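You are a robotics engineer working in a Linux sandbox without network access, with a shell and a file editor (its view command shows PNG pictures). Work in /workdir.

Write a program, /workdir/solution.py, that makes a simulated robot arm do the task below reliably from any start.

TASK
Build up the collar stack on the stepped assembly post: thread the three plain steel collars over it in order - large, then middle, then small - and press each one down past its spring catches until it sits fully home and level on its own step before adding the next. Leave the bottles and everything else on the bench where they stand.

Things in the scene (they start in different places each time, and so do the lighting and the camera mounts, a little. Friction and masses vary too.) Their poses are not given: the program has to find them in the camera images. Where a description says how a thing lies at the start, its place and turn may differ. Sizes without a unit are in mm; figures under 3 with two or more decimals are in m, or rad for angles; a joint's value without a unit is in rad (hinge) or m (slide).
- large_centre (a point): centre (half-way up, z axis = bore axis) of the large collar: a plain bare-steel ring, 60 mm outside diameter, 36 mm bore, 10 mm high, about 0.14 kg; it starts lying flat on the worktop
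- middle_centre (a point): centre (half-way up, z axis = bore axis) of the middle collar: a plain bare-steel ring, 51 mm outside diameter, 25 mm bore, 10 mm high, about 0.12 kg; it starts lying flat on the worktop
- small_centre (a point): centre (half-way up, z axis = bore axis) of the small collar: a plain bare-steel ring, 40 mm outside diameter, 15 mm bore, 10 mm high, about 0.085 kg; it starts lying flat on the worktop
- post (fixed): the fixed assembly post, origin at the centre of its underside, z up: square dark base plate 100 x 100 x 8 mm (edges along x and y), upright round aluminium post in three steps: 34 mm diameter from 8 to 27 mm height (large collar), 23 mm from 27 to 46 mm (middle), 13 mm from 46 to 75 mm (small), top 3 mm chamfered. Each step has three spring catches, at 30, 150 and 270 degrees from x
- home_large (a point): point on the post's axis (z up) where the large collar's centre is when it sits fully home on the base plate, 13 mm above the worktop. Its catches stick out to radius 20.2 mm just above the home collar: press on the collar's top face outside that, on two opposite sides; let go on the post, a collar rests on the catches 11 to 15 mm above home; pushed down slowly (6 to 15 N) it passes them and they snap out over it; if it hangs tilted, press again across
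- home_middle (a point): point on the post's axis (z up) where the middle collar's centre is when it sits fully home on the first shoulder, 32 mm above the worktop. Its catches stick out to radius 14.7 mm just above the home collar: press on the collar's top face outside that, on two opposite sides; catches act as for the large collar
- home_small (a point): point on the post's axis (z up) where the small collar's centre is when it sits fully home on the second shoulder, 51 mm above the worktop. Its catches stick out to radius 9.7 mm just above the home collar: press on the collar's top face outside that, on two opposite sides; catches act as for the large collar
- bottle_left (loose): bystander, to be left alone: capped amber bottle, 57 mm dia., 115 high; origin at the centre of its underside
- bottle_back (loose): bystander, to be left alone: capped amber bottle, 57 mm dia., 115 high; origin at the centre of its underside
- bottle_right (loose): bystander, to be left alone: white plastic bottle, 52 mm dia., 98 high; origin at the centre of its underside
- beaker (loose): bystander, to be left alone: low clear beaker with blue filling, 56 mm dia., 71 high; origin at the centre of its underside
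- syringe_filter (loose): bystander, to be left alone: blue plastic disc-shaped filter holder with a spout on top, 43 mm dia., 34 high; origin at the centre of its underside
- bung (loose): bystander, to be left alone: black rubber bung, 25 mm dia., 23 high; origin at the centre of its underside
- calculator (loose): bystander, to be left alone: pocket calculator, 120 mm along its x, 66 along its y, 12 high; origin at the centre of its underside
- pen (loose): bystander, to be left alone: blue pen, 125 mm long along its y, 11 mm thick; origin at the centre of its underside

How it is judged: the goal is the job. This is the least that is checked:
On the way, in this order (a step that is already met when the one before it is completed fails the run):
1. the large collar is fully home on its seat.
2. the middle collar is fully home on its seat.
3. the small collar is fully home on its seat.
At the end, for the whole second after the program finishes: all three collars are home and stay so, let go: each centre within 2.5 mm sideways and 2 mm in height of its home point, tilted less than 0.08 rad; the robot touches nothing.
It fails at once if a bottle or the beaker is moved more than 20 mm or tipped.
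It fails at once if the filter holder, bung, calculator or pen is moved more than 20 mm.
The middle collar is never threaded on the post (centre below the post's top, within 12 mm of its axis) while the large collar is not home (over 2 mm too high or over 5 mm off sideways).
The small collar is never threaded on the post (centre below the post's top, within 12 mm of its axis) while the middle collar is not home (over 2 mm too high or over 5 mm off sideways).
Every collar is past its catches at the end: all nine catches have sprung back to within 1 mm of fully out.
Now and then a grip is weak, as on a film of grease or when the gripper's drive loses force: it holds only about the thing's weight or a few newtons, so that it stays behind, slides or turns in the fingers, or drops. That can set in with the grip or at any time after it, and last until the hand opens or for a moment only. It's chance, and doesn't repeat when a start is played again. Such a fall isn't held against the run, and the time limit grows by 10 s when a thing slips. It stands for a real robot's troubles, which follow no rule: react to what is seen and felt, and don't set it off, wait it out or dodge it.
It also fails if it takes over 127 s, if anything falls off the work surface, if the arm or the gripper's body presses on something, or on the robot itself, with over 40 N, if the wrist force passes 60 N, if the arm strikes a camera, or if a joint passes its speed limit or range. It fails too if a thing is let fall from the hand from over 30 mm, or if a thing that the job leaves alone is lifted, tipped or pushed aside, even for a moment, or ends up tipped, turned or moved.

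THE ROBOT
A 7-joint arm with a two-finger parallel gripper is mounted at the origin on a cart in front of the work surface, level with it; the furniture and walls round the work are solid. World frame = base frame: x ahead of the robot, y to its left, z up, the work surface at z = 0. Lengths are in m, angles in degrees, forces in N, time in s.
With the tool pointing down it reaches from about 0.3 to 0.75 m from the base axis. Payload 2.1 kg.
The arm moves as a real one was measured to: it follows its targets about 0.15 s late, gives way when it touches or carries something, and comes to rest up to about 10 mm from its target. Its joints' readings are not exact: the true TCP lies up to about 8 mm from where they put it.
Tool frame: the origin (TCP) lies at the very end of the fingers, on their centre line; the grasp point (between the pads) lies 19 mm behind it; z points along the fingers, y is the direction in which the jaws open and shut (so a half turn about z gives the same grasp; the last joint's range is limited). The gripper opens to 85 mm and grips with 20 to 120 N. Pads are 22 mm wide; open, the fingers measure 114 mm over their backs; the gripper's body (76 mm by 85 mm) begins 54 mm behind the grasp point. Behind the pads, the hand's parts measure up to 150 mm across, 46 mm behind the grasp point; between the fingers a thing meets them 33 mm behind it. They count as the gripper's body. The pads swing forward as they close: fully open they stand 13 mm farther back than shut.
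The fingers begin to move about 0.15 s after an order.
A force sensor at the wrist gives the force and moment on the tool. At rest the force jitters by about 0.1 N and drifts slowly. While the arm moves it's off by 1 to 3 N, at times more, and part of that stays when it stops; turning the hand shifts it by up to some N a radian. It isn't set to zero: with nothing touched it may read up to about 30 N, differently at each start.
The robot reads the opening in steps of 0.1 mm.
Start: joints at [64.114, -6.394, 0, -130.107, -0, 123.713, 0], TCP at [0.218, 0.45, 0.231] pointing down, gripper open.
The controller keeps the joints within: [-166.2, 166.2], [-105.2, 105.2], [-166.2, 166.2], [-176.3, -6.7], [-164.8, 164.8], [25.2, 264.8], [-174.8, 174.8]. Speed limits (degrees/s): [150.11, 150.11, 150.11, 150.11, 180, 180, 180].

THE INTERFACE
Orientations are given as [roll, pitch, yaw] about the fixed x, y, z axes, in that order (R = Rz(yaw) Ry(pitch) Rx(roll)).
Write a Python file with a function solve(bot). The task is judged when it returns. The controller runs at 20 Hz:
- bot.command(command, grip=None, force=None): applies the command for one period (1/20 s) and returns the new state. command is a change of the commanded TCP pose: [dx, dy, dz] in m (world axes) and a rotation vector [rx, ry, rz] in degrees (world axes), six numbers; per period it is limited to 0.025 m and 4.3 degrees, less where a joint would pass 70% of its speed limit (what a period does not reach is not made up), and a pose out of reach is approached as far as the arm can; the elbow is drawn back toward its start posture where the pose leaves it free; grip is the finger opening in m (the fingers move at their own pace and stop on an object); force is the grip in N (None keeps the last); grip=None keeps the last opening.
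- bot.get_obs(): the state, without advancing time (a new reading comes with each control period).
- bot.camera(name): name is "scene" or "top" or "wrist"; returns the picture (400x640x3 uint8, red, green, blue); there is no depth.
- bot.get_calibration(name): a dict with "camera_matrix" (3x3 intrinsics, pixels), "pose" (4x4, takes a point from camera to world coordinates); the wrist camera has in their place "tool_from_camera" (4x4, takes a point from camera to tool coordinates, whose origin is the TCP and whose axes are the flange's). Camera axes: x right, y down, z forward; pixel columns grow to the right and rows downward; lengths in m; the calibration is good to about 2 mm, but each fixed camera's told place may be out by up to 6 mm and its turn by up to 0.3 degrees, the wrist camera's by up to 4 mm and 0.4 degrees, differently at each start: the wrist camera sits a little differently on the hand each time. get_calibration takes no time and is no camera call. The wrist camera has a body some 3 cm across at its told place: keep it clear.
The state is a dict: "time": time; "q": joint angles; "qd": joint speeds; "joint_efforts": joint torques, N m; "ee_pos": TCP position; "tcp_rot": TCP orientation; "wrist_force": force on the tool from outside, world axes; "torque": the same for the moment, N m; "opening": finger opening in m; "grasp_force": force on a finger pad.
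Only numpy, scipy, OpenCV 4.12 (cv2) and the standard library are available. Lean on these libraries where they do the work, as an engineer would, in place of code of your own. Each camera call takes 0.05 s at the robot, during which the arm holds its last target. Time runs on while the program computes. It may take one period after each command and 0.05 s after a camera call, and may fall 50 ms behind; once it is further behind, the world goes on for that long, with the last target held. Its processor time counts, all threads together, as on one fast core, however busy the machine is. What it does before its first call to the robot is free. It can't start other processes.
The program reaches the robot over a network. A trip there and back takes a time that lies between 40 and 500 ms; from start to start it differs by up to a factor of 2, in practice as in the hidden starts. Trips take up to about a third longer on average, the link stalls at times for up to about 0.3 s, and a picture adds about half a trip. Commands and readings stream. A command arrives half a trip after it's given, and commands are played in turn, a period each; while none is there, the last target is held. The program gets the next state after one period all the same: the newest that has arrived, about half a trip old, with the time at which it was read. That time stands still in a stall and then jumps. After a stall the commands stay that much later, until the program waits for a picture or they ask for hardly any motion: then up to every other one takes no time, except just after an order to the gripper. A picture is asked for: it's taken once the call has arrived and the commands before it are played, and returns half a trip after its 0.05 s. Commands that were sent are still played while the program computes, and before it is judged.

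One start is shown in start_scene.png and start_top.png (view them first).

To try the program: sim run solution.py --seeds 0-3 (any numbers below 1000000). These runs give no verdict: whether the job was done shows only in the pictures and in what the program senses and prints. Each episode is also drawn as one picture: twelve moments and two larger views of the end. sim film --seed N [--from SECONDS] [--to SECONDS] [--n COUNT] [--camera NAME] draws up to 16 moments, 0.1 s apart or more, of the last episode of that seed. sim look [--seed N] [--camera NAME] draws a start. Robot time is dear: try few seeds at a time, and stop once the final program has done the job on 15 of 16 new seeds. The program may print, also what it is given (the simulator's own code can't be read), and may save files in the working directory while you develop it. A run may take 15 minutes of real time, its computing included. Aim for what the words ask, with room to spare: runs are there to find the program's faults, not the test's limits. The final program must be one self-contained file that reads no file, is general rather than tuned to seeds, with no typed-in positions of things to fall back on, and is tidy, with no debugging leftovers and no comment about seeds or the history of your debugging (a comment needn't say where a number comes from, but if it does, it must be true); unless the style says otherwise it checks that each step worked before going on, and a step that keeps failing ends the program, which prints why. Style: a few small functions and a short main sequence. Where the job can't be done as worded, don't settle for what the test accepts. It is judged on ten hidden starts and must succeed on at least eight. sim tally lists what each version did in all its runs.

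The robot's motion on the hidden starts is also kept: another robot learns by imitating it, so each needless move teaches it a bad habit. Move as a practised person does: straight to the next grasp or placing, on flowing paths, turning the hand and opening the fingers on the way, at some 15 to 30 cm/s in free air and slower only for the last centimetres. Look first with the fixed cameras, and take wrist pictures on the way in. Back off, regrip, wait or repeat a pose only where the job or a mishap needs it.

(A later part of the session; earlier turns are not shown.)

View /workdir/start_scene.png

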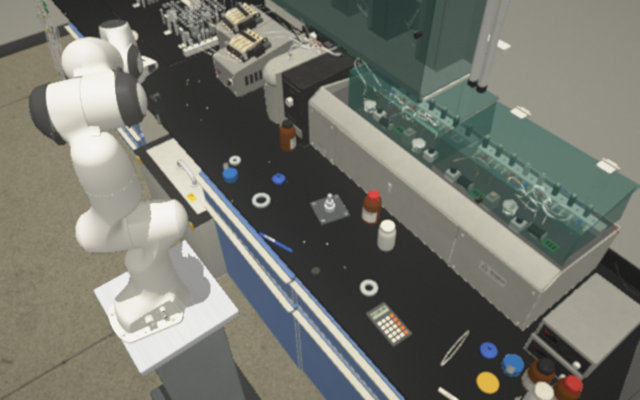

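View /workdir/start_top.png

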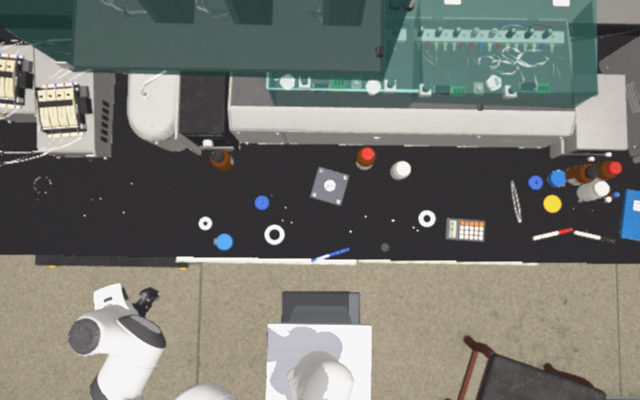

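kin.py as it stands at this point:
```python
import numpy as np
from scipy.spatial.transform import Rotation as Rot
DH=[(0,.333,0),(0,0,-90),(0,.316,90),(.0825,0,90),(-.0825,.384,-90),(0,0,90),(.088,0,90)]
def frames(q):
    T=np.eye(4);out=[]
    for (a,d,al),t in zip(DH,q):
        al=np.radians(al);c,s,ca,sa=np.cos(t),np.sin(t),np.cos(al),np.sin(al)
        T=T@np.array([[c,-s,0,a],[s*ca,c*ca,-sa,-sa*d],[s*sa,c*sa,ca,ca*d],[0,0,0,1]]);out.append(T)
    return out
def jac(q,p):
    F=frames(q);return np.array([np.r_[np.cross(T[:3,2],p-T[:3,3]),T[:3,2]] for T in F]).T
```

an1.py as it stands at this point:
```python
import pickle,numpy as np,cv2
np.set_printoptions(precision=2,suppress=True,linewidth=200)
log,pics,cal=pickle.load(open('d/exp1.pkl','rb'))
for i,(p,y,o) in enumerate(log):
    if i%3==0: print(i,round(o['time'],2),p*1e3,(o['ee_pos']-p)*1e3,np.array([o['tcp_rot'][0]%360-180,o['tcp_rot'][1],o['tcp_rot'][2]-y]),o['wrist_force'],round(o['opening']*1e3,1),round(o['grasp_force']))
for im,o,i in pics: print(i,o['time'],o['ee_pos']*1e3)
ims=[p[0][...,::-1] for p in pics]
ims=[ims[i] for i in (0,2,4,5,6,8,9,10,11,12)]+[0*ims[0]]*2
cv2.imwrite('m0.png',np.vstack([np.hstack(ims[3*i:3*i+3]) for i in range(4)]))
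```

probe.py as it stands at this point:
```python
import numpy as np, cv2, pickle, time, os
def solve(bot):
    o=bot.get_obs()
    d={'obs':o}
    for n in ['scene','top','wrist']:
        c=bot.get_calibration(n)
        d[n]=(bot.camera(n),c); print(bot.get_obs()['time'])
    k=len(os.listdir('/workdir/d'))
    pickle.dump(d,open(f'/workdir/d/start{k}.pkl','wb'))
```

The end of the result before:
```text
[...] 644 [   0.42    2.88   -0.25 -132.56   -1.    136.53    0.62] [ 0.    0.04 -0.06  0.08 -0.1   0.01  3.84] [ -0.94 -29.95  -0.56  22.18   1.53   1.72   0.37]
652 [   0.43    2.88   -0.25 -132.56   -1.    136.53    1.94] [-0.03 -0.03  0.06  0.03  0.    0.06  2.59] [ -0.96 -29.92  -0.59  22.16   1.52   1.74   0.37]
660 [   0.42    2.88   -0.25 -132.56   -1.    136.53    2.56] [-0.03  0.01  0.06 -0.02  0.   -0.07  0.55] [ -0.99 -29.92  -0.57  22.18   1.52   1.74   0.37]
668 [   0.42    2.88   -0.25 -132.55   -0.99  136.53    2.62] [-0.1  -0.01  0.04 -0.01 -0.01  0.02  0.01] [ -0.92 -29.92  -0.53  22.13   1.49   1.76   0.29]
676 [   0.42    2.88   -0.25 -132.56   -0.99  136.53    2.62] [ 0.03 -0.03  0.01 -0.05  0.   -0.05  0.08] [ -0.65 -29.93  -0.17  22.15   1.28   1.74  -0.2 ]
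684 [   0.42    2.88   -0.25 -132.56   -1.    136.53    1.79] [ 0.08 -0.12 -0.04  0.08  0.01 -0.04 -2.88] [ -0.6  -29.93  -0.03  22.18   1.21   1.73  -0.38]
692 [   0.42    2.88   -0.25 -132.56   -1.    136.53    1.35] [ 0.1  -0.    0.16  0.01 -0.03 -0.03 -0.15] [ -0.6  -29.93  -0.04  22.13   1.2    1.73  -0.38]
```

```bash
cd /workdir; cat > an4.py <<'E'
import pickle,numpy as np
from kin import *
np.set_printoptions(precision=2,suppress=True,linewidth=220)
log=pickle.load(open('d/exp2.pkl','rb'))
R=lambda x:Rot.from_euler('xyz',[180+x[3],x[4],x[5]],degrees=True)
def tcp(q):
    T=frames(q)[-1];return T[:3,3]+.2804*T[:3,2],T[:3,:3]
t=np.array([o['time'] for _,o in log]);X=np.array([x for x,_ in log]);n=len(t)
q=np.radians([o['q'] for _,o in log]);v=np.radians([o['qd'] for _,o in log]);tau=np.array([o['joint_efforts'] for _,o in log])
def targets(k):
    qd=q[0].copy();out=[]
    for x in X:
        for it in range(3):
            p,Rm=tcp(qd);J=jac(qd,p);Jp=np.linalg.pinv(J)
            qd=qd+Jp@np.r_[x[:3]-p,Rot.from_matrix(R(x).as_matrix()@Rm.T).as_rotvec()]
            if it==0: qd+=k*(np.eye(7)-Jp@J)[:,2]*(0-qd[2])
        out.append(qd)
    return np.array(out)
G=[];Js=[];Jf=[]
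for qi in q:
    F=frames(qi);g=np.zeros((7,28))
    for l in range(7):
        for j in range(l+1):
            z=F[j][:3,2]
            g[j,4*l]=np.cross(z,F[l][:3,3]-F[j][:3,3])[2]
            for a in range(3): g[j,4*l+1+a]=np.cross(z,F[l][:3,a])[2]
    G.append(g);Jf.append(F[-1])
G=np.array(G)
for k in (.04,):
  Q=targets(k)
  for off in (.107,.2804):
   Js=np.array([jac(qi,F[:3,3]+off*F[:3,2]) for qi,F in zip(q,Jf)])
   for dl in (.1,.15,.2,.25,.3,.35):
    Qd=np.array([np.interp(t-dl,np.arange(n)*.05,Q[:,j]) for j in range(7)]).T
    d=Qd-q;A=[]
    for i in range(n):
        J=Js[i];e=J@d[i];w=J@v[i]
        A.append(np.c_[np.diag(d[i]),J[:3].T@e[:3],J[3:].T@e[3:],-np.diag(v[i]),-J[:3].T@w[:3],-J[3:].T@w[3:],np.eye(7),G[i]])
    A=np.array(A)[190:].reshape(-1,53);b=tau[190:].ravel()
    c=np.linalg.lstsq(A,b,rcond=1e-7)[0]
    print(k,off,dl,(A@c-b).reshape(-1,7).std(0),c[:18])
print(np.degrees(Q[60:300:20,2]),np.degrees(q[60:300:20,2]))
E
python3 an4.py
```

```text
0.04 0.107 0.1 [0.3  0.33 0.27 0.18 0.19 0.19 0.12] [ 43.39  48.09  52.12  20.48  36.51  28.45  11.7  459.73   4.91  13.56   9.53   6.82   7.21   8.8    6.53   2.36  78.92   1.54]
0.04 0.107 0.15 [0.23 0.25 0.21 0.14 0.13 0.13 0.09] [ 42.2   41.82  47.37  22.13  36.75  27.75  11.33 565.35   8.16  12.81   8.51   6.88   7.24   7.65   5.55   2.18  84.3    2.22]
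0.04 0.107 0.2 [0.15 0.16 0.14 0.09 0.08 0.08 0.06] [ 40.47  35.76  40.68  23.54  36.3   26.62  10.78 660.    11.43  11.73   7.94   6.6    6.82   6.11   4.35   1.9   77.11   2.53]
0.04 0.107 0.25 [0.09 0.07 0.1  0.06 0.04 0.04 0.03] [ 38.7   31.32  33.24  24.54  35.43  25.43  10.22 726.62  14.1   10.42   7.83   6.05   5.93   4.37   3.09   1.53  55.74   2.34]
0.04 0.107 0.3 [0.07 0.08 0.1  0.06 0.04 0.03 0.02] [ 37.29  29.13  26.84  25.01  34.44  24.47   9.76 757.61  15.76   8.89   7.78   5.35   4.65   2.55   1.85   1.08  23.25   1.65]
0.04 0.107 0.35 [0.1  0.17 0.13 0.1  0.07 0.07 0.04] [ 36.32  28.63  22.91  24.95  33.52  23.82   9.43 758.81  16.39   7.09   7.23   4.56   3.09   0.72   0.61   0.55 -14.51   0.65]
0.04 0.2804 0.1 [0.49 0.35 0.49 0.21 0.21 0.22 0.15] [ 68.26  88.33  88.65  24.88  40.63  33.91  16.28  35.01  -6.07  13.22  20.42   2.6    5.47  11.35   9.91   3.68 -27.16  -3.15]
0.04 0.2804 0.15 [0.49 0.29 0.49 0.2  0.17 0.16 0.14] [ 69.57  92.06  88.05  25.75  41.95  35.34  17.05  36.23  -6.1   11.71  20.14   1.63   4.9   10.49   9.56   3.52 -30.59  -3.09]
0.04 0.2804 0.2 [0.49 0.24 0.49 0.19 0.14 0.12 0.12] [ 69.9   95.26  86.94  25.94  42.57  36.31  17.52  34.78  -6.09   9.45  18.95   0.23   3.77   9.09   8.73   3.11 -34.44  -3.01]
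0.04 0.2804 0.25 [0.49 0.21 0.49 0.2  0.13 0.09 0.12] [ 69.35  97.75  85.57  25.46  42.57  36.77  17.69  30.65  -6.03   6.6   16.76  -1.52   2.2    7.24   7.47   2.45 -38.29  -2.92]
0.04 0.2804 0.3 [0.49 0.2  0.5  0.21 0.13 0.1  0.12] [ 68.08  99.38  84.24  24.45  42.09  36.77  17.58  24.34  -5.91   3.34  13.54  -3.56   0.33   5.11   5.87   1.62 -41.65  -2.83]
0.04 0.2804 0.35 [0.5  0.22 0.5  0.23 0.14 0.13 0.12] [ 66.26 100.04  83.14  23.1   41.32  36.39  17.25  16.63  -5.74  -0.15   9.36  -5.82  -1.67   2.81   4.03   0.66 -44.13  -2.75]
[-17.7  -11.83  -7.87  -5.29  -3.56  -2.38  -1.58  -0.45  -0.59  -1.19  -0.96  -0.03] [-21.4  -16.88 -11.8   -8.66  -6.31  -4.75  -3.68  -2.24  -1.66  -1.66  -1.66  -0.92]
```

```bash
cd /workdir; cat > an5.py <<'E'
import pickle,numpy as np
from kin import *
np.set_printoptions(precision=2,suppress=True,linewidth=220)
src=open('an4.py').read()
exec(src[:src.index('for k in (.04')])
Q=targets(.04)
Kq=np.diag([40,30,50,25,35,25,10.]);Kx=np.diag([750]*3+[15.]*3);Dq=np.diag([4,6,5,5,3,2,1.]);Dx=np.diag([37]*3+[2.]*3)
Js=np.array([jac(qi,F[:3,3]+.107*F[:3,2]) for qi,F in zip(q,Jf)])
dl=.275
Qd=np.array([np.interp(t-dl,np.arange(n)*.05,Q[:,j]) for j in range(7)]).T
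pd=np.array([(J.T@Kx@J+Kq)@d-(J.T@Dx@J+Dq)@w for J,d,w in zip(Js,Qd-q,v)])
c=np.linalg.lstsq(G[100:].reshape(-1,28),(tau-pd)[100:].ravel(),rcond=1e-4)[0]
g=G@c;print((tau-pd-g)[100:].std(0),(tau-pd-g)[100:].mean(0))
def rep(r,v):
  for j in range(7):
    s=''
    for lo,hi in((.3,2),(2,6),(6,30)):
      for sg in(1,-1):
        m=(sg*np.degrees(v[:,j])>lo)&(sg*np.degrees(v[:,j])<hi)
        s+=f'  {np.median(r[m,j]) if m.sum()>2 else np.nan:6.2f}'
    print(j+1,s)
rep((tau-g),v)
log,_,_=pickle.load(open('d/exp1.pkl','rb'))
log=log[:378]
t=np.array([o['time'] for _,_,o in log]);X=np.array([np.r_[p,0,0,y] for p,y,o in log]);n=len(t)
q=np.radians([o['q'] for *_,o in log]);v=np.radians([o['qd'] for *_,o in log])
Q=targets(.04)
Js=np.array([jac(qi,frames(qi)[-1][:3,3]+.107*frames(qi)[-1][:3,2]) for qi in q])
pd=np.array([(J.T@Kx@J+Kq)@d-(J.T@Dx@J+Dq)@w for J,d,w in zip(Js,np.roll(Q,7,0)-q,v)])
rep(pd[10:],v[10:])
E
python3 an5.py
```

```text
[0.22 0.11 0.16 0.1  0.04 0.03 0.02] [ 0.27 -0.   -0.05 -0.   -0.    0.   -0.03]
1     0.89   -1.04     nan   -1.04     nan   -1.02
2     0.65   -2.36    0.72   -2.39   -2.57   -2.55
3     0.93   -0.95    1.49   -1.36    1.69   -2.81
4     1.09   -0.39    1.06   -0.34    1.06   -0.46
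5     0.96   -0.88    0.95   -0.86    0.97   -0.87
6     0.99   -0.74    0.99   -0.72    1.00   -0.73
7     0.38   -0.37    0.38   -0.37    0.37   -0.38
1      nan   -1.23     nan   -1.54     nan    0.58
2     1.00   -2.20    1.32   -2.54    0.63   -3.03
3     1.24     nan    1.61    0.97     nan    1.31
4     0.92   -0.43     nan    0.14     nan    0.09
5     0.97   -0.85    0.93   -0.84     nan     nan
6     1.03     nan    1.03     nan    1.05     nan
7     0.25     nan    0.05     nan    0.22     nan
```

```bash
cd /workdir; cat > model.py <<'E'
import numpy as np
from kin import *
MS=[4.97,.647,3.229,3.588,1.226,1.667,1.9]
CM=[(.004,.002,-.048),(-.003,-.029,.003),(.0275,.039,-.0665),(-.053,.104,.027),(-.012,.041,-.038),(.06,-.014,-.01),(0,0,.13)]
IN=[(.7,.7,.009),(.008,.028,.026),(.037,.036,.011),(.026,.02,.028),(.036,.029,.009),(.002,.004,.005),(.022,.02,.006)]
Kq=np.diag([40,30,50,25,35,25,10.]);Kx=np.diag([750]*3+[15.]*3);Dq=np.diag([4,6,5,5,3,2,1.]);Dx=np.diag([37]*3+[2.]*3)
def tcp(q):
    T=frames(q)[-1];return T[:3,3]+.2804*T[:3,2],T[:3,:3]
def mass(q):
    F=frames(q);M=np.eye(7)*.1;Z=np.array([T[:3,2] for T in F]);O=np.array([T[:3,3] for T in F])
    for l,T in enumerate(F):
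        m=(np.arange(7)<=l)[:,None];Jv=(np.cross(Z,T[:3,:3]@CM[l]+T[:3,3]-O)*m).T;Jw=(Z*m).T
        M+=MS[l]*Jv.T@Jv+Jw.T@T[:3,:3]@np.diag(IN[l])@T[:3,:3].T@Jw
    return M
class Bot:
    def __init__(s,half=3,fs=1,db=0):
        s.q=np.radians([64.114,-6.394,0,-130.107,0,123.713,0]);s.qd=s.q.copy();s.v=np.zeros(7);s.p,s.R=tcp(s.q)
        s.f=np.array([.97,1.55,.85,.72,.91,.86,.37])*fs;s.b=np.array([0,-.8,0,.33,.05,.13,0])+db
        s.half=half;s.cq=[np.zeros(6)]*half;s.t=0;s.hist=[s.obs()]*(half+1)
    def obs(s):
        p,R=tcp(s.q);return dict(time=s.t,q=np.degrees(s.q),qd=np.degrees(s.v),ee_pos=p,tcp_rot=Rot.from_matrix(R).as_euler('xyz',degrees=True),wrist_force=np.zeros(3),opening=.08,grasp_force=0)
    def get_obs(s): return s.hist[-1-s.half]
    def command(s,c,grip=None,force=None):
        s.cq.append(np.array(c,float));c=s.cq.pop(0)
        s.p=s.p+c[:3];s.R=Rot.from_rotvec(c[3:],degrees=True).as_matrix()@s.R
        q0=s.qd.copy()
        for it in range(2):
            p,Rm=tcp(s.qd);J=jac(s.qd,p);Jp=np.linalg.pinv(J)
            s.qd=s.qd+Jp@np.r_[s.p-p,Rot.from_matrix(s.R@Rm.T).as_rotvec()]
            if it==0 and np.any(c!=0) or it==0 and s.null: s.qd+=.04*(np.eye(7)-Jp@J)[:,2]*(0-s.qd[2])
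        T=frames(s.q)[-1];J=jac(s.q,T[:3,3]+.107*T[:3,2]);K=J.T@Kx@J+Kq;D=J.T@Dx@J+Dq;M=mass(s.q);h=.005
        A=M+h*D;fr=np.zeros(7);Ai=np.linalg.inv(A)
        for i in range(10):
            v=Ai@(M@s.v+h*(K@(q0+(s.qd-q0)*(i+1)/10-s.q)-s.b+fr))
            for it in range(6):
                for j in range(7):
                    n=min(max(fr[j]-v[j]/(h*Ai[j,j]),-s.f[j]),s.f[j]);v=v+h*Ai[:,j]*(n-fr[j]);fr[j]=n
            s.v=v;s.q=s.q+h*v
        s.t+=.05;s.hist.append(s.obs());return s.get_obs()
    null=True
    def camera(s,name):
        s.null=False
        for i in range(s.half+1): s.command(np.zeros(6))
        s.shot=s.obs()
        for i in range(2*s.half): s.command(np.zeros(6))
        s.null=True
if __name__=='__main__':
    import pickle
    np.set_printoptions(precision=1,suppress=True,linewidth=200)
    log,pics,_=pickle.load(open('d/exp1.pkl','rb'));b=Bot();P=b.p.copy();Y=64.114
    for i,(p,y,o) in enumerate(log[:370]):
        if i in [k for *_,k in pics]: b.camera('')
        m=b.command(np.r_[p-P,0,0,y-Y]);P,Y=p,y
        if i%9==0: print(i,(o['ee_pos']-p)*1e3,(m['ee_pos']-p)*1e3)
E
python3 model.py
```

```text
0 [-0.4  0.5  0.2] [-0.2  0.8  0.2]
9 [-32.3  42.5  15.3] [-31.8  42.   14.8]
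18 [-55.3  75.4  23.2] [-54.3  73.1  22.5]
27 [-58.5  76.1  25. ] [-55.6  71.1  23.2]
36 [-40.1  42.7  20.3] [-37.7  38.6  19.1]
45 [-5.3 -3.6  1.1] [-5.4 -3.2  1.2]
54 [-5.5 -2.9  1.2] [-5.3 -3.2  1.4]
63 [-5.1 -3.5 10.9] [-5.1 -3.5 11. ]
72 [-4.8 -3.9 46.7] [-4.9 -3.9 43.2]
81 [-3.5 -3.6 -0.5] [-3.6 -3.4 -0.5]
90 [-3.6 -3.4 -0.5] [-3.7 -3.3 -0.5]
99 [-4.3 -3.1 -0.6] [-4.3 -3.1 -0.6]
108 [-7.9 -3.1 -0.5] [-7.8 -3.1 -0.5]
117 [-7.8 -3.1  1.4] [-7.5 -3.1  1.6]
126 [-5.2 -3.   2.4] [-5.  -3.   2.2]
135 [-2.9 -2.7  2.1] [-2.9 -2.8  2. ]
144 [ 1.  -1.9  2.1] [ 0.9 -1.8  2. ]
153 [ 0.2 -1.3  0.8] [-0.2 -1.3  0.5]
162 [-1.2 -1.5  0. ] [-1.1 -1.6  0. ]
171 [-1.3 -4.8  0. ] [-1.3 -4.6  0. ]
180 [-2.6 -5.2 -0. ] [-2.7 -5.1  0. ]
189 [-3.7 -3.   0. ] [-3.6 -3.   0. ]
198 [-3.8 -1.  -0. ] [-3.7 -1.3  0. ]
207 [-3.2  1.8 -0. ] [-3.1  1.6  0. ]
216 [-1.9  0.6  0. ] [-1.8  0.4  0. ]
225 [-1.3 -0.8 -0.2] [-1.3 -0.7 -0.2]
234 [-1.3 -0.9 -3.5] [-1.3 -0.7 -3.5]
243 [-1.3 -0.9 -7.4] [-1.3 -0.8 -7.4]
252 [ 0.  -0.3 -5.4] [ 0.2 -0.3 -5.2]
261 [ 0.4 -0.1 -3.5] [ 0.4 -0.3 -3.7]
270 [ 0.4 -0.1  0.7] [ 0.4 -0.3  0.5]
279 [-0.8 -0.6  2.5] [-0.8 -0.8  2.3]
288 [-2.  -1.1  2.2] [-1.9 -1.2  2.1]
297 [-2.7 -1.4 35.1] [-3.2 -1.8 34. ]
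306 [-6.1 -3.2 17.2] [-5.9 -3.2 11.5]
315 [-4.5 -2.6  2. ] [-4.5 -2.7  1.7]
324 [-4.5 -2.7  6.5] [-4.5 -2.7  6.1]
333 [-5.2 -3.   7.3] [-5.4 -3.1  6.4]
342 [-5.5 -3.1  7.6] [-5.7 -3.2  6.5]
351 [-5.9 -3.3  7.6] [-6.  -3.4  6.6]
360 [-5.9 -3.3  8. ] [-6.  -3.4  6.6]
369 [-5.9 -3.4  7.9] [-5.9 -3.5  6.6]
```

```bash
cd /workdir; cat > ctl.py <<'E'
import numpy as np,sys
from scipy.spatial.transform import Rotation
from model import Bot
from kin import frames,jac
DT=.05
KQ=np.diag([40,30,50,25,35,25,10.]);KX=np.diag([750]*3+[15.]*3)
FR=np.array([.97,1.55,.85,.72,.91,.86,.37]);BI=np.array([0,-.8,0,.33,.05,.13,0])
def down(y): return Rotation.from_euler('xyz',[180,0,y],degrees=True)
class Arm:
    def __init__(s,bot,share,eps,ki):
        s.bot=bot;s.obs=bot.get_obs();s.ref=np.r_[s.obs['ee_pos'],s.obs['tcp_rot'][2]];s.sp=s.ref[:3];s.sr=down(s.ref[3])
        s.q=np.radians(s.obs['q']);s.assist=np.zeros(6);s.trim=np.zeros(3);s.share,s.eps,s.ki=share,eps,ki;s.log=[]
    def step(s,ref,fine=False):
        T=frames(s.q)[-1];p=T[:3,3]+.2804*T[:3,2];J=jac(s.q,p);Jf=jac(s.q,T[:3,3]+.107*T[:3,2]);Jp=np.linalg.pinv(J)
        s.q=s.q+Jp@np.r_[ref[:3]-p,(down(ref[3])*Rotation.from_matrix(T[:3,:3]).inv()).as_rotvec()]-.04*s.q[2]*(np.eye(7)-Jp@J)[2]
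        d=np.degrees(s.q)-s.obs['q']
        tau=s.share*FR*np.clip(d/s.eps,-1,1)+BI
        s.assist+=.4*(J@np.linalg.solve(Jf.T@KX@Jf+KQ,tau)-s.assist)
        if fine: s.trim[:2]+=s.ki*DT*np.clip(ref[:2]-s.obs['ee_pos'][:2],-.002,.002)
        P=ref[:3]+s.assist[:3]+s.trim;R=Rotation.from_rotvec(s.assist[3:])*down(ref[3])
        s.obs=s.bot.command(np.r_[P-s.sp,(R*s.sr.inv()).as_rotvec(degrees=True)]);s.sp,s.sr,s.ref=P,R,ref
    def move(s,legs,fine=99):
        pts=[s.ref[None]]
        for p,v in legs:
            a=pts[-1][-1];n=int(np.ceil(max(np.linalg.norm(p[:3]-a[:3])/v,abs(p[3]-a[3])/80,DT)/DT));pts.append(np.linspace(a,p,n+1)[1:])
        P=np.pad(np.vstack(pts),((10,10),(0,0)),'edge');w=np.hanning(13)[1:-1];w/=w.sum()
        for i,r in enumerate(np.array([np.convolve(c,w,'valid') for c in P.T]).T[1:]): s.step(r,i>=fine)
def trial(k,share,eps,ki,dwell=4):
    r=np.random.default_rng(k);b=Bot(half=int(r.integers(2,5)),fs=r.uniform(.9,1.1,7),db=r.normal(0,.06,7));a=Arm(b,share,eps,ki)
    c=np.array([r.uniform(.4,.55),r.choice([.4,.2,-.27]),0,r.uniform(-40,60)]);p=np.array([r.uniform(.47,.59),r.uniform(-.1,.1),0,r.uniform(-30,30)]);Z=np.array([0,0,1.,0])
    a.move([(c+.12*Z,.28),(c+.08*Z,.12)]);[a.step(a.ref) for _ in range(dwell)];b.camera('');a.obs=b.get_obs();e0=b.shot['ee_pos']-a.obs['ee_pos']
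    c[:2]+=r.normal(0,.004,2);n=len(b.hist);a.move([(c+.02*Z,.15),(c,.05)]);[a.step(a.ref) for _ in range(10)];e1=b.obs()['ee_pos']-c[:3]
    b.b=b.b-jac(b.q,b.obs()['ee_pos'])[2]*-1.2*0
    a.move([(c+.11*Z,.2),(p+.115*Z,.28),(p+.09*Z,.08)]);[a.step(a.ref) for _ in range(dwell)];b.camera('');a.obs=b.get_obs();e2=b.shot['ee_pos']-a.obs['ee_pos']
    p[:2]+=r.normal(0,.003,2);n=len(b.hist);a.move([(p+.085*Z,.03),(p+.02*Z,.03)],fine=18)
    H=np.array([h['ee_pos'] for h in b.hist[n:]]);f=lambda z:(H[np.argmin(abs(H[:,2]-z))]-p[:3])[:2]
    return np.r_[np.linalg.norm(e0),np.linalg.norm(e1[:2]),e1[2],np.linalg.norm(e2),[np.linalg.norm(f(z)) for z in(.075,.046,.027)]]*1e3
if __name__=='__main__':
    from multiprocessing import Pool
    np.set_printoptions(precision=2,suppress=True,linewidth=200)
    with Pool(4) as P:
      for cfg in eval(sys.argv[1]):
        E=np.array(P.starmap(trial,[(k,*cfg) for k in range(16)]));print(cfg,E.mean(0),abs(E).max(0))
E
OMP_NUM_THREADS=1 python3 ctl.py "[(0,.1,1),(.85,.1,0),(.85,.1,.8),(.85,.25,.8),(.85,.05,.8),(.7,.1,.8),(1,.1,.8),(.85,.1,1.3),(.85,.1,.8,0),(.85,.1,.8,8)]"
```

```text
(0, 0.1, 1) [0.38 6.68 3.51 0.22 5.53 4.27 4.09] [0.54 7.57 4.06 0.54 8.53 6.28 5.  ]
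(0.85, 0.1, 0) [0.3  0.77 0.1  0.43 1.68 1.39 1.83] [0.44 1.9  0.49 0.87 2.8  2.5  2.67]
(0.85, 0.1, 0.8) [0.3  0.77 0.1  0.43 1.68 0.97 0.67] [0.44 1.9  0.49 0.87 2.8  1.76 1.67]
(0.85, 0.25, 0.8) [0.3  0.84 0.05 0.4  1.63 0.96 0.93] [0.45 2.04 0.49 0.77 2.52 1.85 1.7 ]
(0.85, 0.05, 0.8) [0.3  0.76 0.1  0.43 1.67 0.96 0.59] [0.45 1.74 0.5  0.9  2.81 1.77 1.67]
(0.7, 0.1, 0.8) [0.33 1.77 0.71 0.43 2.24 1.42 1.23] [0.51 2.65 1.03 0.87 3.07 2.21 2.15]
(1, 0.1, 0.8) [ 0.33  0.61 -0.55  0.31  1.35  0.5   0.36] [0.9  1.32 1.15 0.61 2.33 1.17 1.38]
(0.85, 0.1, 1.3) [0.3  0.77 0.1  0.43 1.68 0.75 0.57] [0.44 1.9  0.49 0.87 2.8  1.6  1.34]
(0.85, 0.1, 0.8, 0) [0.97 0.77 0.09 1.12 1.65 0.98 0.67] [1.8  1.89 0.48 1.85 2.5  1.73 1.66]
(0.85, 0.1, 0.8, 8) [0.75 0.76 0.11 0.22 1.67 0.99 0.6 ] [1.49 1.88 0.51 0.72 2.59 1.86 1.68]
```

```bash
cd /workdir; cat > vis.py <<'E'
from collections import namedtuple

import cv2
import numpy as np
from scipy.ndimage import map_coordinates
from scipy.optimize import least_squares
from scipy.spatial.transform import Rotation

Collar = namedtuple("Collar", "name outer bore home shoulder catch")
COLLARS = (Collar("large", 0.030, 0.018, 0.013, 0.027, 0.0202),
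           Collar("middle", 0.0255, 0.0125, 0.032, 0.046, 0.0147),
           Collar("small", 0.020, 0.0075, 0.051, 0.075, 0.0097))
HALF = 0.005
PLATE_TOP = 0.008
SCREW_RADIUS, SCREW_TOP = 0.0537, 0.009

class View:
    """A picture together with the camera's pose."""

    def __init__(self, image, matrix, pose):
        self.image, self.matrix, self.pose = image, matrix, pose
        self.grey = image.min(axis=2).astype(np.float32)

    def project(self, points):
        rays = (points - self.pose[:3, 3]) @ self.pose[:3, :3] @ self.matrix.T
        return rays[..., :2] / rays[..., 2:]

    def plan(self, layer, corner, shape, z, cell):
        """Resample a layer onto the level plane at z; rows run along x and columns along y."""
        grid = np.array([[0, cell, corner[0]], [cell, 0, corner[1]], [0, 0, z]]) - np.outer(self.pose[:3, 3], [0, 0, 1])
        return cv2.warpPerspective(layer, self.matrix @ self.pose[:3, :3].T @ grid, shape[::-1],
                                   flags=cv2.INTER_LINEAR | cv2.WARP_INVERSE_MAP, borderMode=cv2.BORDER_REPLICATE)


def template_grid(radius, cell):
    n = int(radius / cell)
    return np.mgrid[-n:n + 1, -n:n + 1] * cell


def correlate(plan, template):
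    """Match score centred on each cell of the plan."""
    template = cv2.GaussianBlur(template.astype(np.float32), (0, 0), 1.0)
    return np.pad(cv2.matchTemplate(plan, template, cv2.TM_CCOEFF_NORMED), len(template) // 2)


def peak(score, corner, cell):
    index = np.unravel_index(score.argmax(), score.shape)
    return score[index], corner + cell * np.array(index)

def spot_collar(view, collar, corner, shape, cell):
    plan = view.plan(np.log(view.grey + 20), corner, shape, HALF, cell)
    scores = []
    for c in COLLARS:
        r = np.hypot(*template_grid(c.outer + 0.006, cell))
        scores.append(correlate(plan, (r > c.bore) & (r < c.outer)))
    best = cv2.dilate(np.max(scores, axis=0), np.ones((9, 9)))
    own = scores[COLLARS.index(collar)]
    return peak(own * (own >= best), corner, cell)

def spot_post(view, corner, shape, cell):
    plan = view.plan(view.grey, corner, shape, PLATE_TOP, cell)
    x, y = template_grid(0.072, cell)
    found = []
    for yaw in np.radians(np.arange(0, 90, 10)):
        u, v = abs(x * np.cos(yaw) + y * np.sin(yaw)), abs(y * np.cos(yaw) - x * np.sin(yaw))
        template = (np.maximum(u, v) < 0.05) * 1.0 + (np.hypot(u, v) < 0.017) + (np.hypot(u - .038, v - .038) < 0.005)
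        found.append((*peak(correlate(plan, template), corner, cell), yaw))
    return max(found, key=lambda f: f[0])

def trace_edges(view, points, outward, reach):
    """Near each model point, the strongest step from bright (inside) to dark (outside)."""
    pixels = view.project(points)
    normals = outward
    steps = np.arange(-reach - 2, reach + 2.1, 0.5)
    line = pixels[:, None] + steps[:, None] * normals[:, None]
    profile = map_coordinates(view.grey, [line[..., 1], line[..., 0]], order=1, mode="nearest")
    contrast = np.log((profile[:, :-8] + 10) / (profile[:, 8:] + 10))
    sharp=np.log((profile[:, 2:-6] + 10) / (profile[:, 6:-2] + 10))
    at = (sharp * (1 - 0.3 * abs(steps[4:-4]) / reach)).argmax(axis=1)
    window = np.take_along_axis(profile, at[:, None] + np.arange(9), axis=1)
    drop = np.maximum(-np.diff(window, axis=1), 0) ** 2 + 1e-6
    offset = steps[at] + (drop @ (np.arange(8) + 0.5) * 0.5) / drop.sum(axis=1)
    return pixels + offset[:, None] * normals, sharp.max(axis=1) > 0.06

def fit_outline(view, outline, start, spread, reaches=(9, 4, 2.5)):
    """outline(params) gives points and their tangents."""
    params = np.r_[start, 0.0]
    for reach in reaches:
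        points, tangents = outline(params[:-1])
        along = view.project(points + 1e-4 * tangents) - view.project(points)
        normals = along[:, ::-1] * [-1, 1] / np.linalg.norm(along, axis=1, keepdims=True)
        edges, seen = trace_edges(view, points, normals, reach)
        def misfit(p):
            gaps = ((view.project(outline(p[:-1])[0]) - edges) * normals).sum(axis=1) + p[-1]
            return np.r_[gaps * seen, (p[:-1] - start) / spread, p[-1] / 0.3]
        fit = least_squares(misfit, params, x_scale=np.r_[spread, 1], loss="cauchy", f_scale=reach / 4, max_nfev=12)
        params = fit.x
    view.dbg=(edges,seen,view.project(outline(params[:-1])[0]),params[-1],fit.fun[:len(seen)])
    return params[:-1], np.mean(seen & (abs(fit.fun[:len(seen)]) < 1.2))

FACET=0.987
def fit_collar(view, collar, centre, tilt_spread):
    angles = np.linspace(0, 2 * np.pi, 60, endpoint=False)
    radial = np.tile(np.c_[np.cos(angles), np.sin(angles), 0 * angles], (2, 1))
    side = np.repeat([1, -1], len(angles))[:, None]
    rim = radial * np.where(side > 0, collar.outer*FACET, collar.bore*FACET)
    tangents = np.cross([0, 0, 1], radial) * side
    def outline(p):
        turn = Rotation.from_rotvec([p[3], p[4], 0]).as_matrix()
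        eye = (view.pose[:3, 3] - p[:3]) @ turn
        wall_seen = ((eye - rim) * radial * side).sum(axis=1, keepdims=True) > 0
        return (rim + np.where(wall_seen, -HALF, HALF) * [0, 0, 1]) @ turn.T + p[:3], tangents @ turn.T
    p, quality = fit_outline(view, outline, np.r_[centre, 0, 0], np.r_[[0.01] * 3, [tilt_spread] * 2])
    return p[:3], np.degrees(p[3:]), quality

def screw_places(p):
    angles = p[3] + np.radians([45, 135, 225, 315])
    return p[:3] + np.c_[SCREW_RADIUS * np.cos(angles), SCREW_RADIUS * np.sin(angles), [SCREW_TOP] * 4]

def fit_post(view, guess):
    cell, n = 0.0005, 48
    r = np.hypot(*template_grid(0.0045, cell))
    pixels, places, seen = [], screw_places(guess), []
    for place in places:
        corner = place[:2] - n * cell
        plan = view.plan(view.grey, corner, (2 * n + 1,) * 2, place[2], cell)
        score, xy = peak(correlate(plan, r > 0.002), corner, cell)
        u, v = np.rint(view.project(np.r_[xy, place[2]])).astype(int)
        patch = cv2.getRectSubPix(view.grey, (11, 11), (float(u), float(v)))
        dark = np.maximum(0.7 * patch.max() + 0.3 * patch[4:7, 4:7].min() - patch, 0) * (np.hypot(*np.mgrid[-5:6, -5:6]) < 5.5)
        m = cv2.moments(dark)
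        pixels.append([u - 5 + m["m10"] / (m["m00"]+1e-9), v - 5 + m["m01"] / (m["m00"]+1e-9)])
        seen.append(score)
    return np.array(pixels), np.array(seen)
E
cat > an6.py <<'E'
import pickle,time
from vis import *
np.set_printoptions(precision=2,suppress=True,linewidth=200)
for k in range(12):
    d=pickle.load(open(f'd/start{k}.pkl','rb'))
    for cam in('top','scene'):
        im,c=d[cam];v=View(im,c['camera_matrix'],c['pose']);t=time.time()
        a=(np.array([.25,-.58]),(260,580),.002)
        print(k,cam,*[f'{s:.2f} {p*1e3}' for s,p in (spot_collar(v,c,*a) for c in COLLARS)],spot_post(v,*a),round(time.time()-t,2))
log,pics,cal=pickle.load(open('d/exp1.pkl','rb'))
def wv(i):
    im,o,_=pics[i];T=np.eye(4);T[:3,:3]=Rotation.from_euler('xyz',o['tcp_rot'],degrees=True).as_matrix();T[:3,3]=o['ee_pos']
    return View(im,cal['camera_matrix'],T@cal['tool_from_camera']),T
out=[]
for i in range(2,13):
    v,T=wv(i);t=time.time()
    if i<8: s,p=spot_collar(v,COLLARS[0],np.array([.36,.10]),(140,140),.001);c0=np.r_[p,.005]
    else: s=0;c0=(T@np.r_[last,1])[:3]
    c,tl,q=fit_collar(v,COLLARS[0],c0,.1);last=(np.linalg.inv(T)@np.r_[c,1])[:3]
    print(i,round(s,2),c*1e3,last*1e3,tl,round(q,2),round(v.dbg[3],2),v.dbg[4][:60].mean(),v.dbg[4][60:].mean(),round(time.time()-t,3))
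    if i>=10:
        px,s=fit_post(v,np.array([.545,-.087,0,np.radians(57)]));print(px.ravel(),s)
        R=v.pose[:3,:3]@np.linalg.inv(v.matrix)@np.c_[px,np.ones(4)].T;print(((v.pose[:3,3:]+R*(.009-v.pose[2,3])/R[2])[:2].T*1e3).ravel())
E
OMP_NUM_THREADS=1 python3 an6.py
```

```text
0 top 0.93 [430. 172.] 0.92 [506. 400.] 0.93 [ 492. -284.] (np.float32(0.9772196), array([ 0.54, -0.09]), np.float64(1.0471975511965976)) 0.17
0 scene 0.89 [428. 180.] 0.86 [506. 410.] 0.92 [ 490. -280.] (np.float32(0.8711187), array([ 0.54, -0.08]), np.float64(1.0471975511965976)) 0.1
1 top 0.94 [418. 156.] 0.93 [ 450. -260.] 0.93 [542. 426.] (np.float32(0.9736646), array([ 0.5 , -0.06]), np.float64(1.0471975511965976)) 0.15
1 scene 0.88 [412. 166.] 0.92 [ 444. -250.] 0.84 [538. 438.] (np.float32(0.8779359), array([ 0.49, -0.05]), np.float64(1.0471975511965976)) 0.11
2 top 0.95 [456. 370.] 0.96 [ 486. -216.] 0.95 [474. 134.] (np.float32(0.9768024), array([0.56, 0.06]), np.float64(0.5235987755982988)) 0.13
2 scene 0.85 [464. 368.] 0.91 [ 494. -220.] 0.86 [482. 132.] (np.float32(0.8975687), array([0.57, 0.06]), np.float64(0.5235987755982988)) 0.15
3 top 0.93 [ 456. -304.] 0.95 [500. 318.] 0.93 [402. 150.] (np.float32(0.98374873), array([ 0.58, -0.08]), np.float64(0.5235987755982988)) 0.16
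3 scene 0.92 [ 458. -298.] 0.88 [500. 322.] 0.89 [404. 154.] (np.float32(0.89418274), array([ 0.58, -0.08]), np.float64(0.5235987755982988)) 0.1
4 top 0.94 [556. 404.] 0.94 [ 488. -326.] 0.93 [436. 212.] (np.float32(0.9892249), array([0.5 , 0.05]), np.float64(1.3962634015954636)) 0.15
4 scene 0.86 [554. 410.] 0.93 [ 490. -326.] 0.89 [436. 216.] (np.float32(0.86840206), array([0.5 , 0.05]), np.float64(1.3962634015954636)) 0.13
5 top 0.93 [434. 206.] 0.94 [520. 294.] 0.91 [ 446. -256.] (np.float32(0.97119355), array([ 0.56, -0.  ]), np.float64(1.3962634015954636)) 0.12
5 scene 0.89 [434. 208.] 0.88 [520. 296.] 0.92 [ 448. -254.] (np.float32(0.87176234), array([0.56, 0.  ]), np.float64(1.3962634015954636)) 0.09
6 top 0.95 [450. 200.] 0.95 [ 474. -242.] 0.94 [554. 418.] (np.float32(0.98353297), array([ 0.54, -0.04]), np.float64(1.3962634015954636)) 0.15
6 scene 0.88 [454. 210.] 0.93 [ 478. -232.] 0.84 [558. 430.] (np.float32(0.8846446), array([ 0.55, -0.03]), np.float64(1.3962634015954636)) 0.1
7 top 0.92 [414. 126.] 0.92 [ 470. -304.] 0.91 [530. 314.] (np.float32(0.98788), array([ 0.47, -0.01]), np.float64(0.3490658503988659)) 0.1
7 scene 0.89 [422. 128.] 0.93 [ 480. -302.] 0.87 [540. 316.] (np.float32(0.8880796), array([ 0.48, -0.  ]), np.float64(0.3490658503988659)) 0.1
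8 top 0.93 [ 526. -284.] 0.94 [404. 234.] 0.94 [512. 350.] (np.float32(0.9885254), array([0.55, 0.05]), np.float64(1.2217304763960306)) 0.11
8 scene 0.93 [ 522. -282.] 0.91 [400. 238.] 0.89 [554.  64.] (np.float32(0.8573781), array([0.54, 0.05]), np.float64(1.2217304763960306)) 0.1
9 top 0.95 [476. 160.] 0.94 [ 542. -270.] 0.95 [512. 328.] (np.float32(0.96944106), array([ 0.52, -0.09]), np.float64(1.2217304763960306)) 0.11
9 scene 0.87 [484. 168.] 0.92 [ 550. -266.] 0.85 [520. 336.] (np.float32(0.8682204), array([ 0.53, -0.08]), np.float64(1.2217304763960306)) 0.12
10 top 0.94 [544. 312.] 0.95 [444. 232.] 0.94 [ 434. -212.] (np.float32(0.953358), array([ 0.58, -0.  ]), np.float64(0.3490658503988659)) 0.16
10 scene 0.86 [538. 326.] 0.88 [438. 244.] 0.92 [ 428. -204.] (np.float32(0.8900642), array([0.58, 0.01]), np.float64(0.17453292519943295)) 0.14
11 top 0.93 [ 460. -370.] 0.94 [464. 336.] 0.94 [424. 214.] (np.float32(0.96107185), array([ 0.53, -0.09]), np.float64(1.0471975511965976)) 0.11
11 scene 0.91 [ 460. -370.] 0.86 [464. 334.] 0.85 [426. 214.] (np.float32(0.88016593), array([ 0.53, -0.09]), np.float64(1.0471975511965976)) 0.1
2 0.89 [434.75 172.12  10.02] [ 12.32  -4.54 121.35] [-0.91 -2.74] 1.0 -0.35 -0.04253880288596802 0.011037842413469511 0.047
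3 0.91 [434.39 173.84   3.64] [10.74 -6.91 65.49] [-0.64 -1.71] 1.0 -0.58 -0.0629096380621674 -0.026098166111768805 0.041
4 0.86 [433.43 173.86  10.73] [ 8.98 -5.91 58.44] [-0.48 -1.63] 0.99 -0.64 -0.06179288305968154 -0.014683632744682661 0.027
5 0.8 [432.71 174.81  10.84] [ 8.35 -5.51 10.  ] [-0.41 -0.99] 0.92 -1.13 -0.12567943893182573 -0.1750717053193273 0.026
6 0.76 [432.2  175.3   10.66] [  8.8   -6.41 -17.29] [-0.33 -0.85] 0.91 -1.51 -0.15489970515377277 -0.31780397471984384 0.024
7 0.76 [432.33 175.32  10.76] [  8.78  -6.41 -17.24] [-0.3  -0.84] 0.91 -1.5 -0.1479342494220322 -0.3154924099472275 0.026
8 0 [433.26 180.09  10.59] [  8.68  -3.06 -11.34] [-0.13 -1.04] 0.92 -1.44 -0.06869709495560297 -0.2734739854957459 0.022
9 0 [441.91 177.34 118.52] [  8.75  -3.01 -11.23] [ 0.2  -2.05] 0.92 -1.44 -0.09118564225268251 -0.2506642530687398 0.018
10 0 [512.94 -45.18 119.16] [  8.9   -3.07 -10.93] [-0.33 -2.73] 0.61 -1.19 -0.1062068367436619 -0.10806171766775025 0.021
[308.26 246.41 205.21 184.53 151.73 274.91 249.75 327.58] [0.92 0.83 0.86 0.9 ]
[ 541.19  -33.07  496.35  -99.92  564.16 -145.52  609.05  -78.15]
11 0 [553.16 -85.44 118.7 ] [  8.72  -3.03 -11.35] [-0.54 -2.08] 0.82 -1.32 -0.0389311034449311 -0.31370502293127334 0.021
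[372.09 189.77 266.4  121.01 204.93 221.67 314.28 287.2 ] [0.89 0.81 0.86 0.54]
[ 539.77  -31.24  495.25  -97.96  562.62 -143.12  613.26  -69.69]
12 0 [546.58 -83.17 101.26] [  8.37  -3.26 -11.77] [-0.37 -0.27] 0.68 -1.45 -0.13240604350476307 -0.12812493725289503 0.022
[369.64 212.53 257.55 140.91 192.52 246.77 299.52 307.55] [0.92 0.83 0.86 0.92]
[ 539.93  -31.18  495.35  -98.05  562.89 -143.26  607.6   -75.97]
```

```bash
cd /workdir; cat > an7.py <<'E'
src=open('an6.py').read()
exec(src[:src.index('for k in')]);exec(src[src.index('log,pics'):src.index('out=[]')])
ims=[];D=[]
for i in (2,4,5,6):
    v,T=wv(i)
    s,p=spot_collar(v,COLLARS[0],np.array([.36,.10]),(140,140),.001)
    c,tl,q=fit_collar(v,COLLARS[0],np.r_[p,.008],.1);e,seen,m,_,res=v.dbg;D.append((v,e))
    S=6;o=(m.mean(0)-[100,90]).astype(int);im=cv2.resize(cv2.getRectSubPix(v.image[...,::-1].copy(),(200,180),(o[0]+99.5,o[1]+89.5)),None,fx=5,fy=5,interpolation=cv2.INTER_CUBIC)
    for a,b in zip(e,m):
        cv2.circle(im,tuple(((a-o+.5)*5).astype(int)),2,(0,0,255),-1);cv2.circle(im,tuple(((b-o+.5)*5).astype(int)),2,(0,255,0),-1)
    ims.append(im);print(res[:60]);print(res[60:])
cv2.imwrite('m0.png',np.hstack([ims[1],ims[3]]))
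E
python3 an7.py
```

View /workdir/m0.png

```text
[ 0.03  0.44  0.22  0.2   0.33  0.08 -0.06  0.18 -0.11 -0.23 -0.04 -0.23  0.14 -0.22 -0.46 -0.64 -0.45 -0.85 -0.58 -0.45  0.11  0.19  0.4   0.1   0.04 -0.15 -0.05 -0.04 -0.09 -0.09  0.27 -0.02  0.24
  0.26  0.17  0.43  0.13  0.43  0.23 -1.   -0.58 -0.79 -0.51 -0.28 -0.66 -0.3  -0.06 -0.2  -0.14  0.22  0.02 -0.03  0.46  0.07  0.14  0.29  0.26  0.22  0.3   0.25]
[ 0.23 -0.08 -0.07  0.33 -0.01  0.22  0.04  0.22  0.14  0.01 -0.04 -0.03  0.03 -0.25 -0.19 -0.43 -0.23 -0.06  0.03 -0.13 -0.07  0.21 -0.04 -0.08  0.08  0.24 -0.1   0.07 -0.28  0.05  0.34  0.15  0.01
  0.03 -0.03 -0.   -0.04 -0.05 -0.11 -0.21 -0.23 -0.52 -0.01 -0.17  0.15  0.2   0.02  0.23  0.23  0.02  0.09  0.27  0.1   0.1   0.05 -0.1   0.25  0.06  0.05 -0.05]
[ 0.15  0.42  0.14  0.19  0.4   0.18 -0.07  0.2   0.02 -0.11  0.07 -0.21 -0.59 -0.2  -0.39 -0.89 -0.64 -0.81 -0.5  -0.4  -0.43 -0.12  0.26 -0.09  0.13  0.28  0.16  0.25  0.36  0.14  0.06  0.4   0.02
 -0.33 -0.1  -0.41 -0.8  -0.34 -0.64 -1.2  -0.53 -0.76 -0.44  0.06 -0.3  -0.1   0.38 -0.04  0.2   0.24  0.28  0.06  0.45  0.35  0.06  0.49  0.18  0.28  0.58  0.34]
[ 0.33  0.06  0.15  0.58  0.08  0.3   0.29  0.24  0.18 -0.05 -0.19 -0.13 -0.26 -0.46 -0.85 -0.99 -0.48 -0.32 -0.05 -0.32 -0.08  0.15  0.04 -0.07  0.12 -0.11  0.14  0.22 -0.25 -0.04  0.17 -0.03  0.33
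  0.69 -0.01 -0.09 -0.32 -0.37 -0.19 -0.56 -0.69 -0.9  -0.48 -0.44 -0.17  0.06 -0.    0.21  0.39  0.36  0.6   0.38  0.02  0.3   0.25  0.09  0.25  0.47  0.21  0.28]
[-0.04  0.35  0.2  -0.19  0.23  0.18 -0.08  0.36  0.05 -0.37  0.32  0.06 -0.44 -0.18 -0.55 -1.34 -0.85 -1.28 -0.75 -0.29 -0.56 -0.08  0.48  0.    0.09  0.27  0.25  0.25  0.3   0.06  0.11  0.28  0.09
 -0.37 -0.04 -0.33 -1.   -0.44 -0.95 -1.57 -0.84 -1.24 -0.39  0.19 -0.28 -0.08  0.43  0.05 -0.04  0.38  0.15  0.08  0.47  0.14  0.07  0.42  0.09  0.1   0.36  0.22]
[ 0.23  0.22  0.27  0.41  0.3   0.24  0.29 -0.12  0.12 -0.14 -0.27 -0.06 -0.76 -0.99 -1.91 -2.25 -1.08 -0.74 -0.   -0.24  0.01  0.26  0.11 -0.02  0.19 -0.12  0.14  0.08 -0.16  0.12  0.16  0.01  0.33
  0.21  0.03  0.03 -0.27 -0.47 -0.4  -0.87 -1.75 -1.96 -1.27 -0.77 -0.39 -0.06  0.15  0.24  0.35  0.3   0.28  0.29  0.06  0.42  0.03 -0.06  0.17  0.2  -0.02  0.35]
[ 0.02  0.48  0.05 -0.    0.39 -0.05  0.04  0.21  0.1  -0.15  0.16 -0.06 -0.5   0.   -0.43 -1.57 -1.14 -1.58 -0.69 -0.29 -0.67 -0.2   0.16 -0.09  0.17  0.43  0.07  0.09  0.37  0.08 -0.02  0.25 -0.
 -0.28  0.22 -0.16 -1.2  -0.47 -0.89 -1.96 -1.06 -1.55 -0.29  0.16 -0.34  0.    0.47  0.08 -0.08  0.51  0.23  0.13  0.46  0.19  0.14  0.24  0.23  0.1   0.61 -0.38]
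[ 0.4  -0.04  0.26  0.27  0.09  0.29  0.33 -0.1   0.03 -0.11 -0.43 -0.15 -0.89 -1.36 -2.64 -3.37 -2.06 -0.94 -0.09 -0.38 -0.05  0.15 -0.16  0.01  0.2   0.01  0.27  0.14 -0.18  0.1   0.27 -0.18  0.16
  0.12 -0.06  0.3  -0.19 -0.46 -0.35 -1.18 -2.87 -3.59 -2.14 -0.98 -0.81 -0.05 -0.05  0.23  0.54  0.22  0.44  0.35  0.07  0.34  0.25 -0.04  0.1   0.41  0.23  0.27]
```

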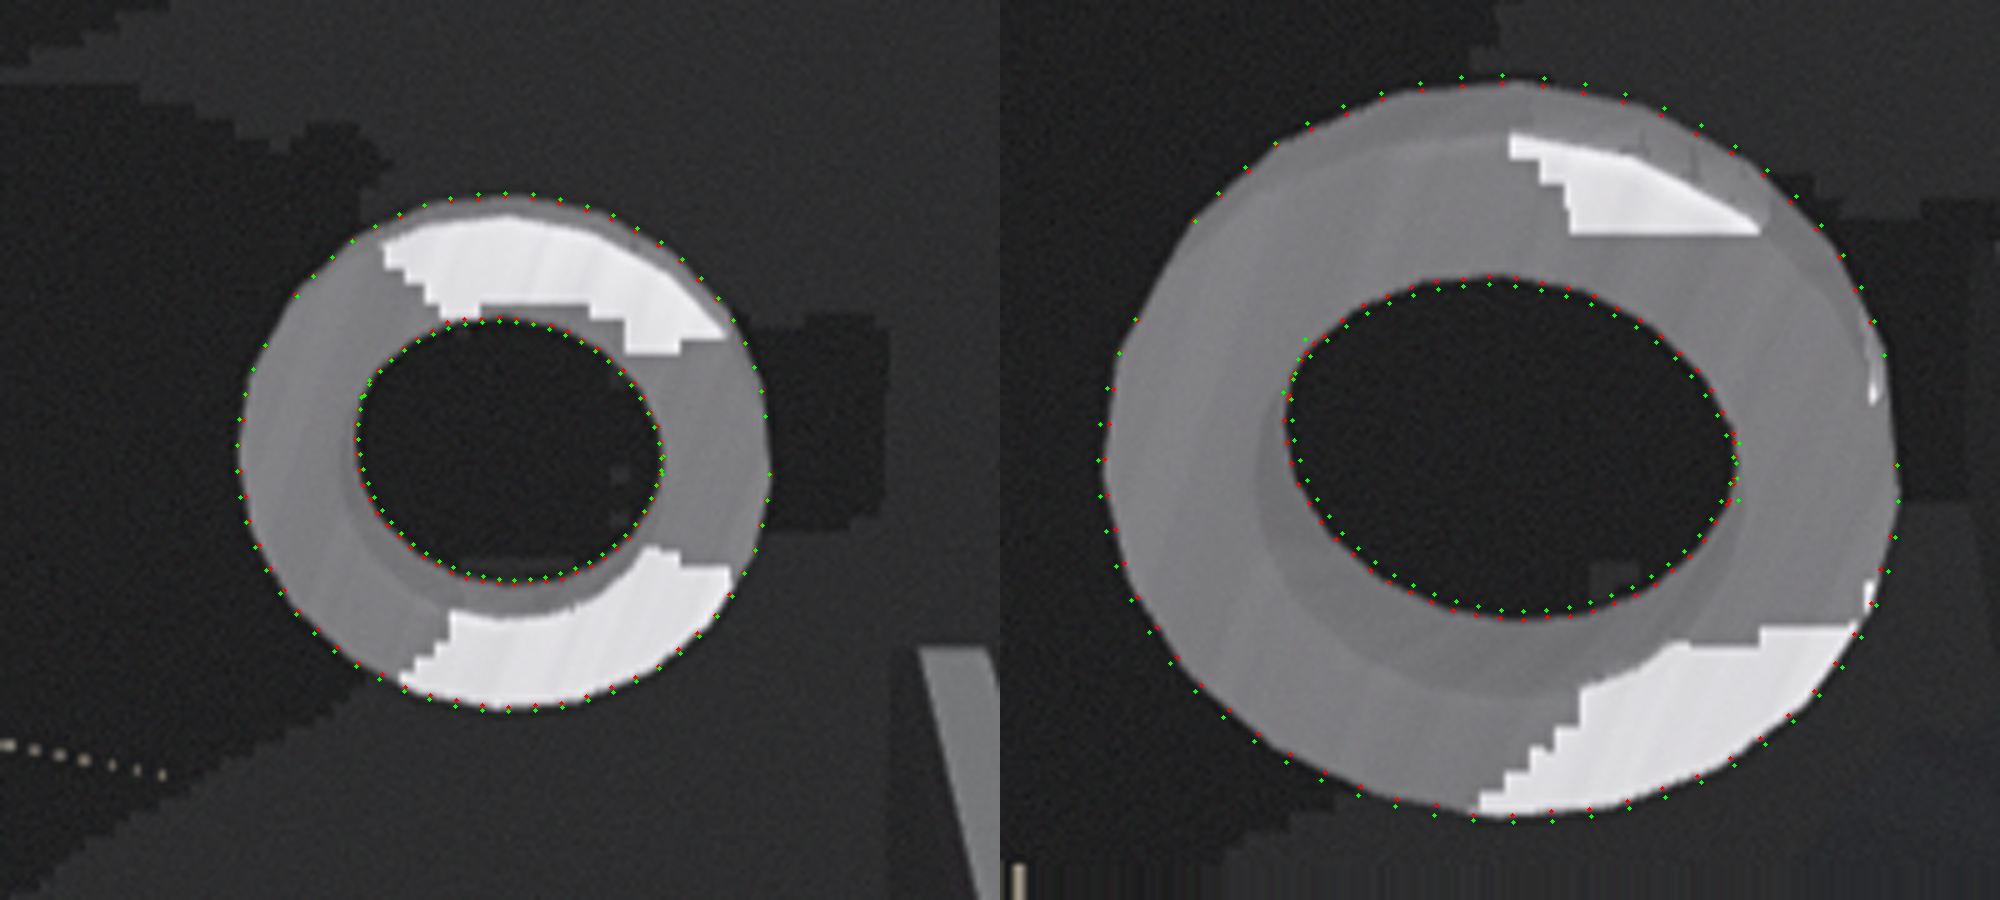

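```bash
cd /workdir; cat > an8.py <<'E'
src=open('an6.py').read()
exec(src[:src.index('for k in')]);exec(src[src.index('log,pics'):src.index('out=[]')])
D=[]
a=np.linspace(0,2*np.pi,60,endpoint=False);rad=np.tile(np.c_[np.cos(a),np.sin(a),0*a],(2,1));side=np.repeat([1,-1],60)[:,None]
for i in (2,4,5,6):
    v,T=wv(i)
    s,p=spot_collar(v,COLLARS[0],np.array([.36,.10]),(140,140),.001)
    c,tl,q=fit_collar(v,COLLARS[0],np.r_[p,.008],.1);D.append((v,v.dbg[0],c))
def f(x,full=False):
    out=[]
    for k,(v,e,c0) in enumerate(D):
        c=c0+x[7+3*k:10+3*k]*1e-3;turn=Rotation.from_rotvec([x[5],x[6],0],degrees=True).as_matrix()
        rim=rad*np.where(side>0,x[0],x[1])*1e-3;eye=(v.pose[:3,3]-c)@turn
        w=((eye-rim)*rad*side).sum(1,keepdims=True)
        P=(rim+np.where(w>0,-1,1)*np.where(side>0,x[2],x[3])*[0,0,1e-3])@turn.T+c
        al=v.project(P+1e-4*np.cross([0,0,1],rad)*side)-v.project(P);n=al[:,::-1]*[-1,1]/np.linalg.norm(al,axis=1,keepdims=True)
        ok=(side[:,0]>0)|(abs(w[:,0])>.3*np.hypot(*eye[:2]))
        out.append((((v.project(P)-e)*n).sum(1)+x[4])*ok)
    cs=np.array([c0*1e3+x[7+3*k:10+3*k] for k,(v,e,c0) in enumerate(D)])
    if full: return cs
    return np.r_[np.concatenate(out),W*(cs[:,2]-cs[:,2].mean())]
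for W in (20,):
    r=least_squares(f,np.r_[29.6,18,5,5,0,0,0,np.zeros(12)],loss='soft_l1',f_scale=.3);print(r.x[:7],r.fun.std(),f(r.x,True))
S=[]
for i in (10,11,12):
    v,T=wv(i);px,s=fit_post(v,np.array([.545,-.087,0,np.radians(57)]));S.append((v,px,s>.7))
import vis
def g(x):
    vis.SCREW_RADIUS=x[0]*1e-3
    return np.concatenate([((v.project(screw_places(np.r_[x[2+3*k:5+3*k]*1e-3,x[1]]))-px)*ok[:,None]).ravel() for k,(v,px,ok) in enumerate(S)])
for rr in(53.7,55.15,56.57):
  r=least_squares(lambda x:g(np.r_[rr,x]),np.r_[1,[550,-87,5]*3]);print(rr,r.x,r.fun.std())
E
python3 an8.py
```

```text
[29.44 18.4   3.28  5.25  0.36 -0.69 -2.27] 0.21857000356576103 [[434.55 172.15  10.94]
 [433.45 173.85  10.94]
 [432.78 174.78  10.94]
 [432.15 175.3   10.94]]
53.7 [  0.98 544.26 -84.73  15.26 545.9  -85.43  14.02 545.78 -85.39  13.68] 0.28615365078187716
55.15 [  0.98 547.61 -86.49   9.18 548.19 -86.12   7.93 548.14 -86.1    7.98] 0.2861536507835038
56.57 [  0.98 550.89 -88.2    3.22 550.44 -86.8    1.96 550.44 -86.8    2.39] 0.28615365059676673
```

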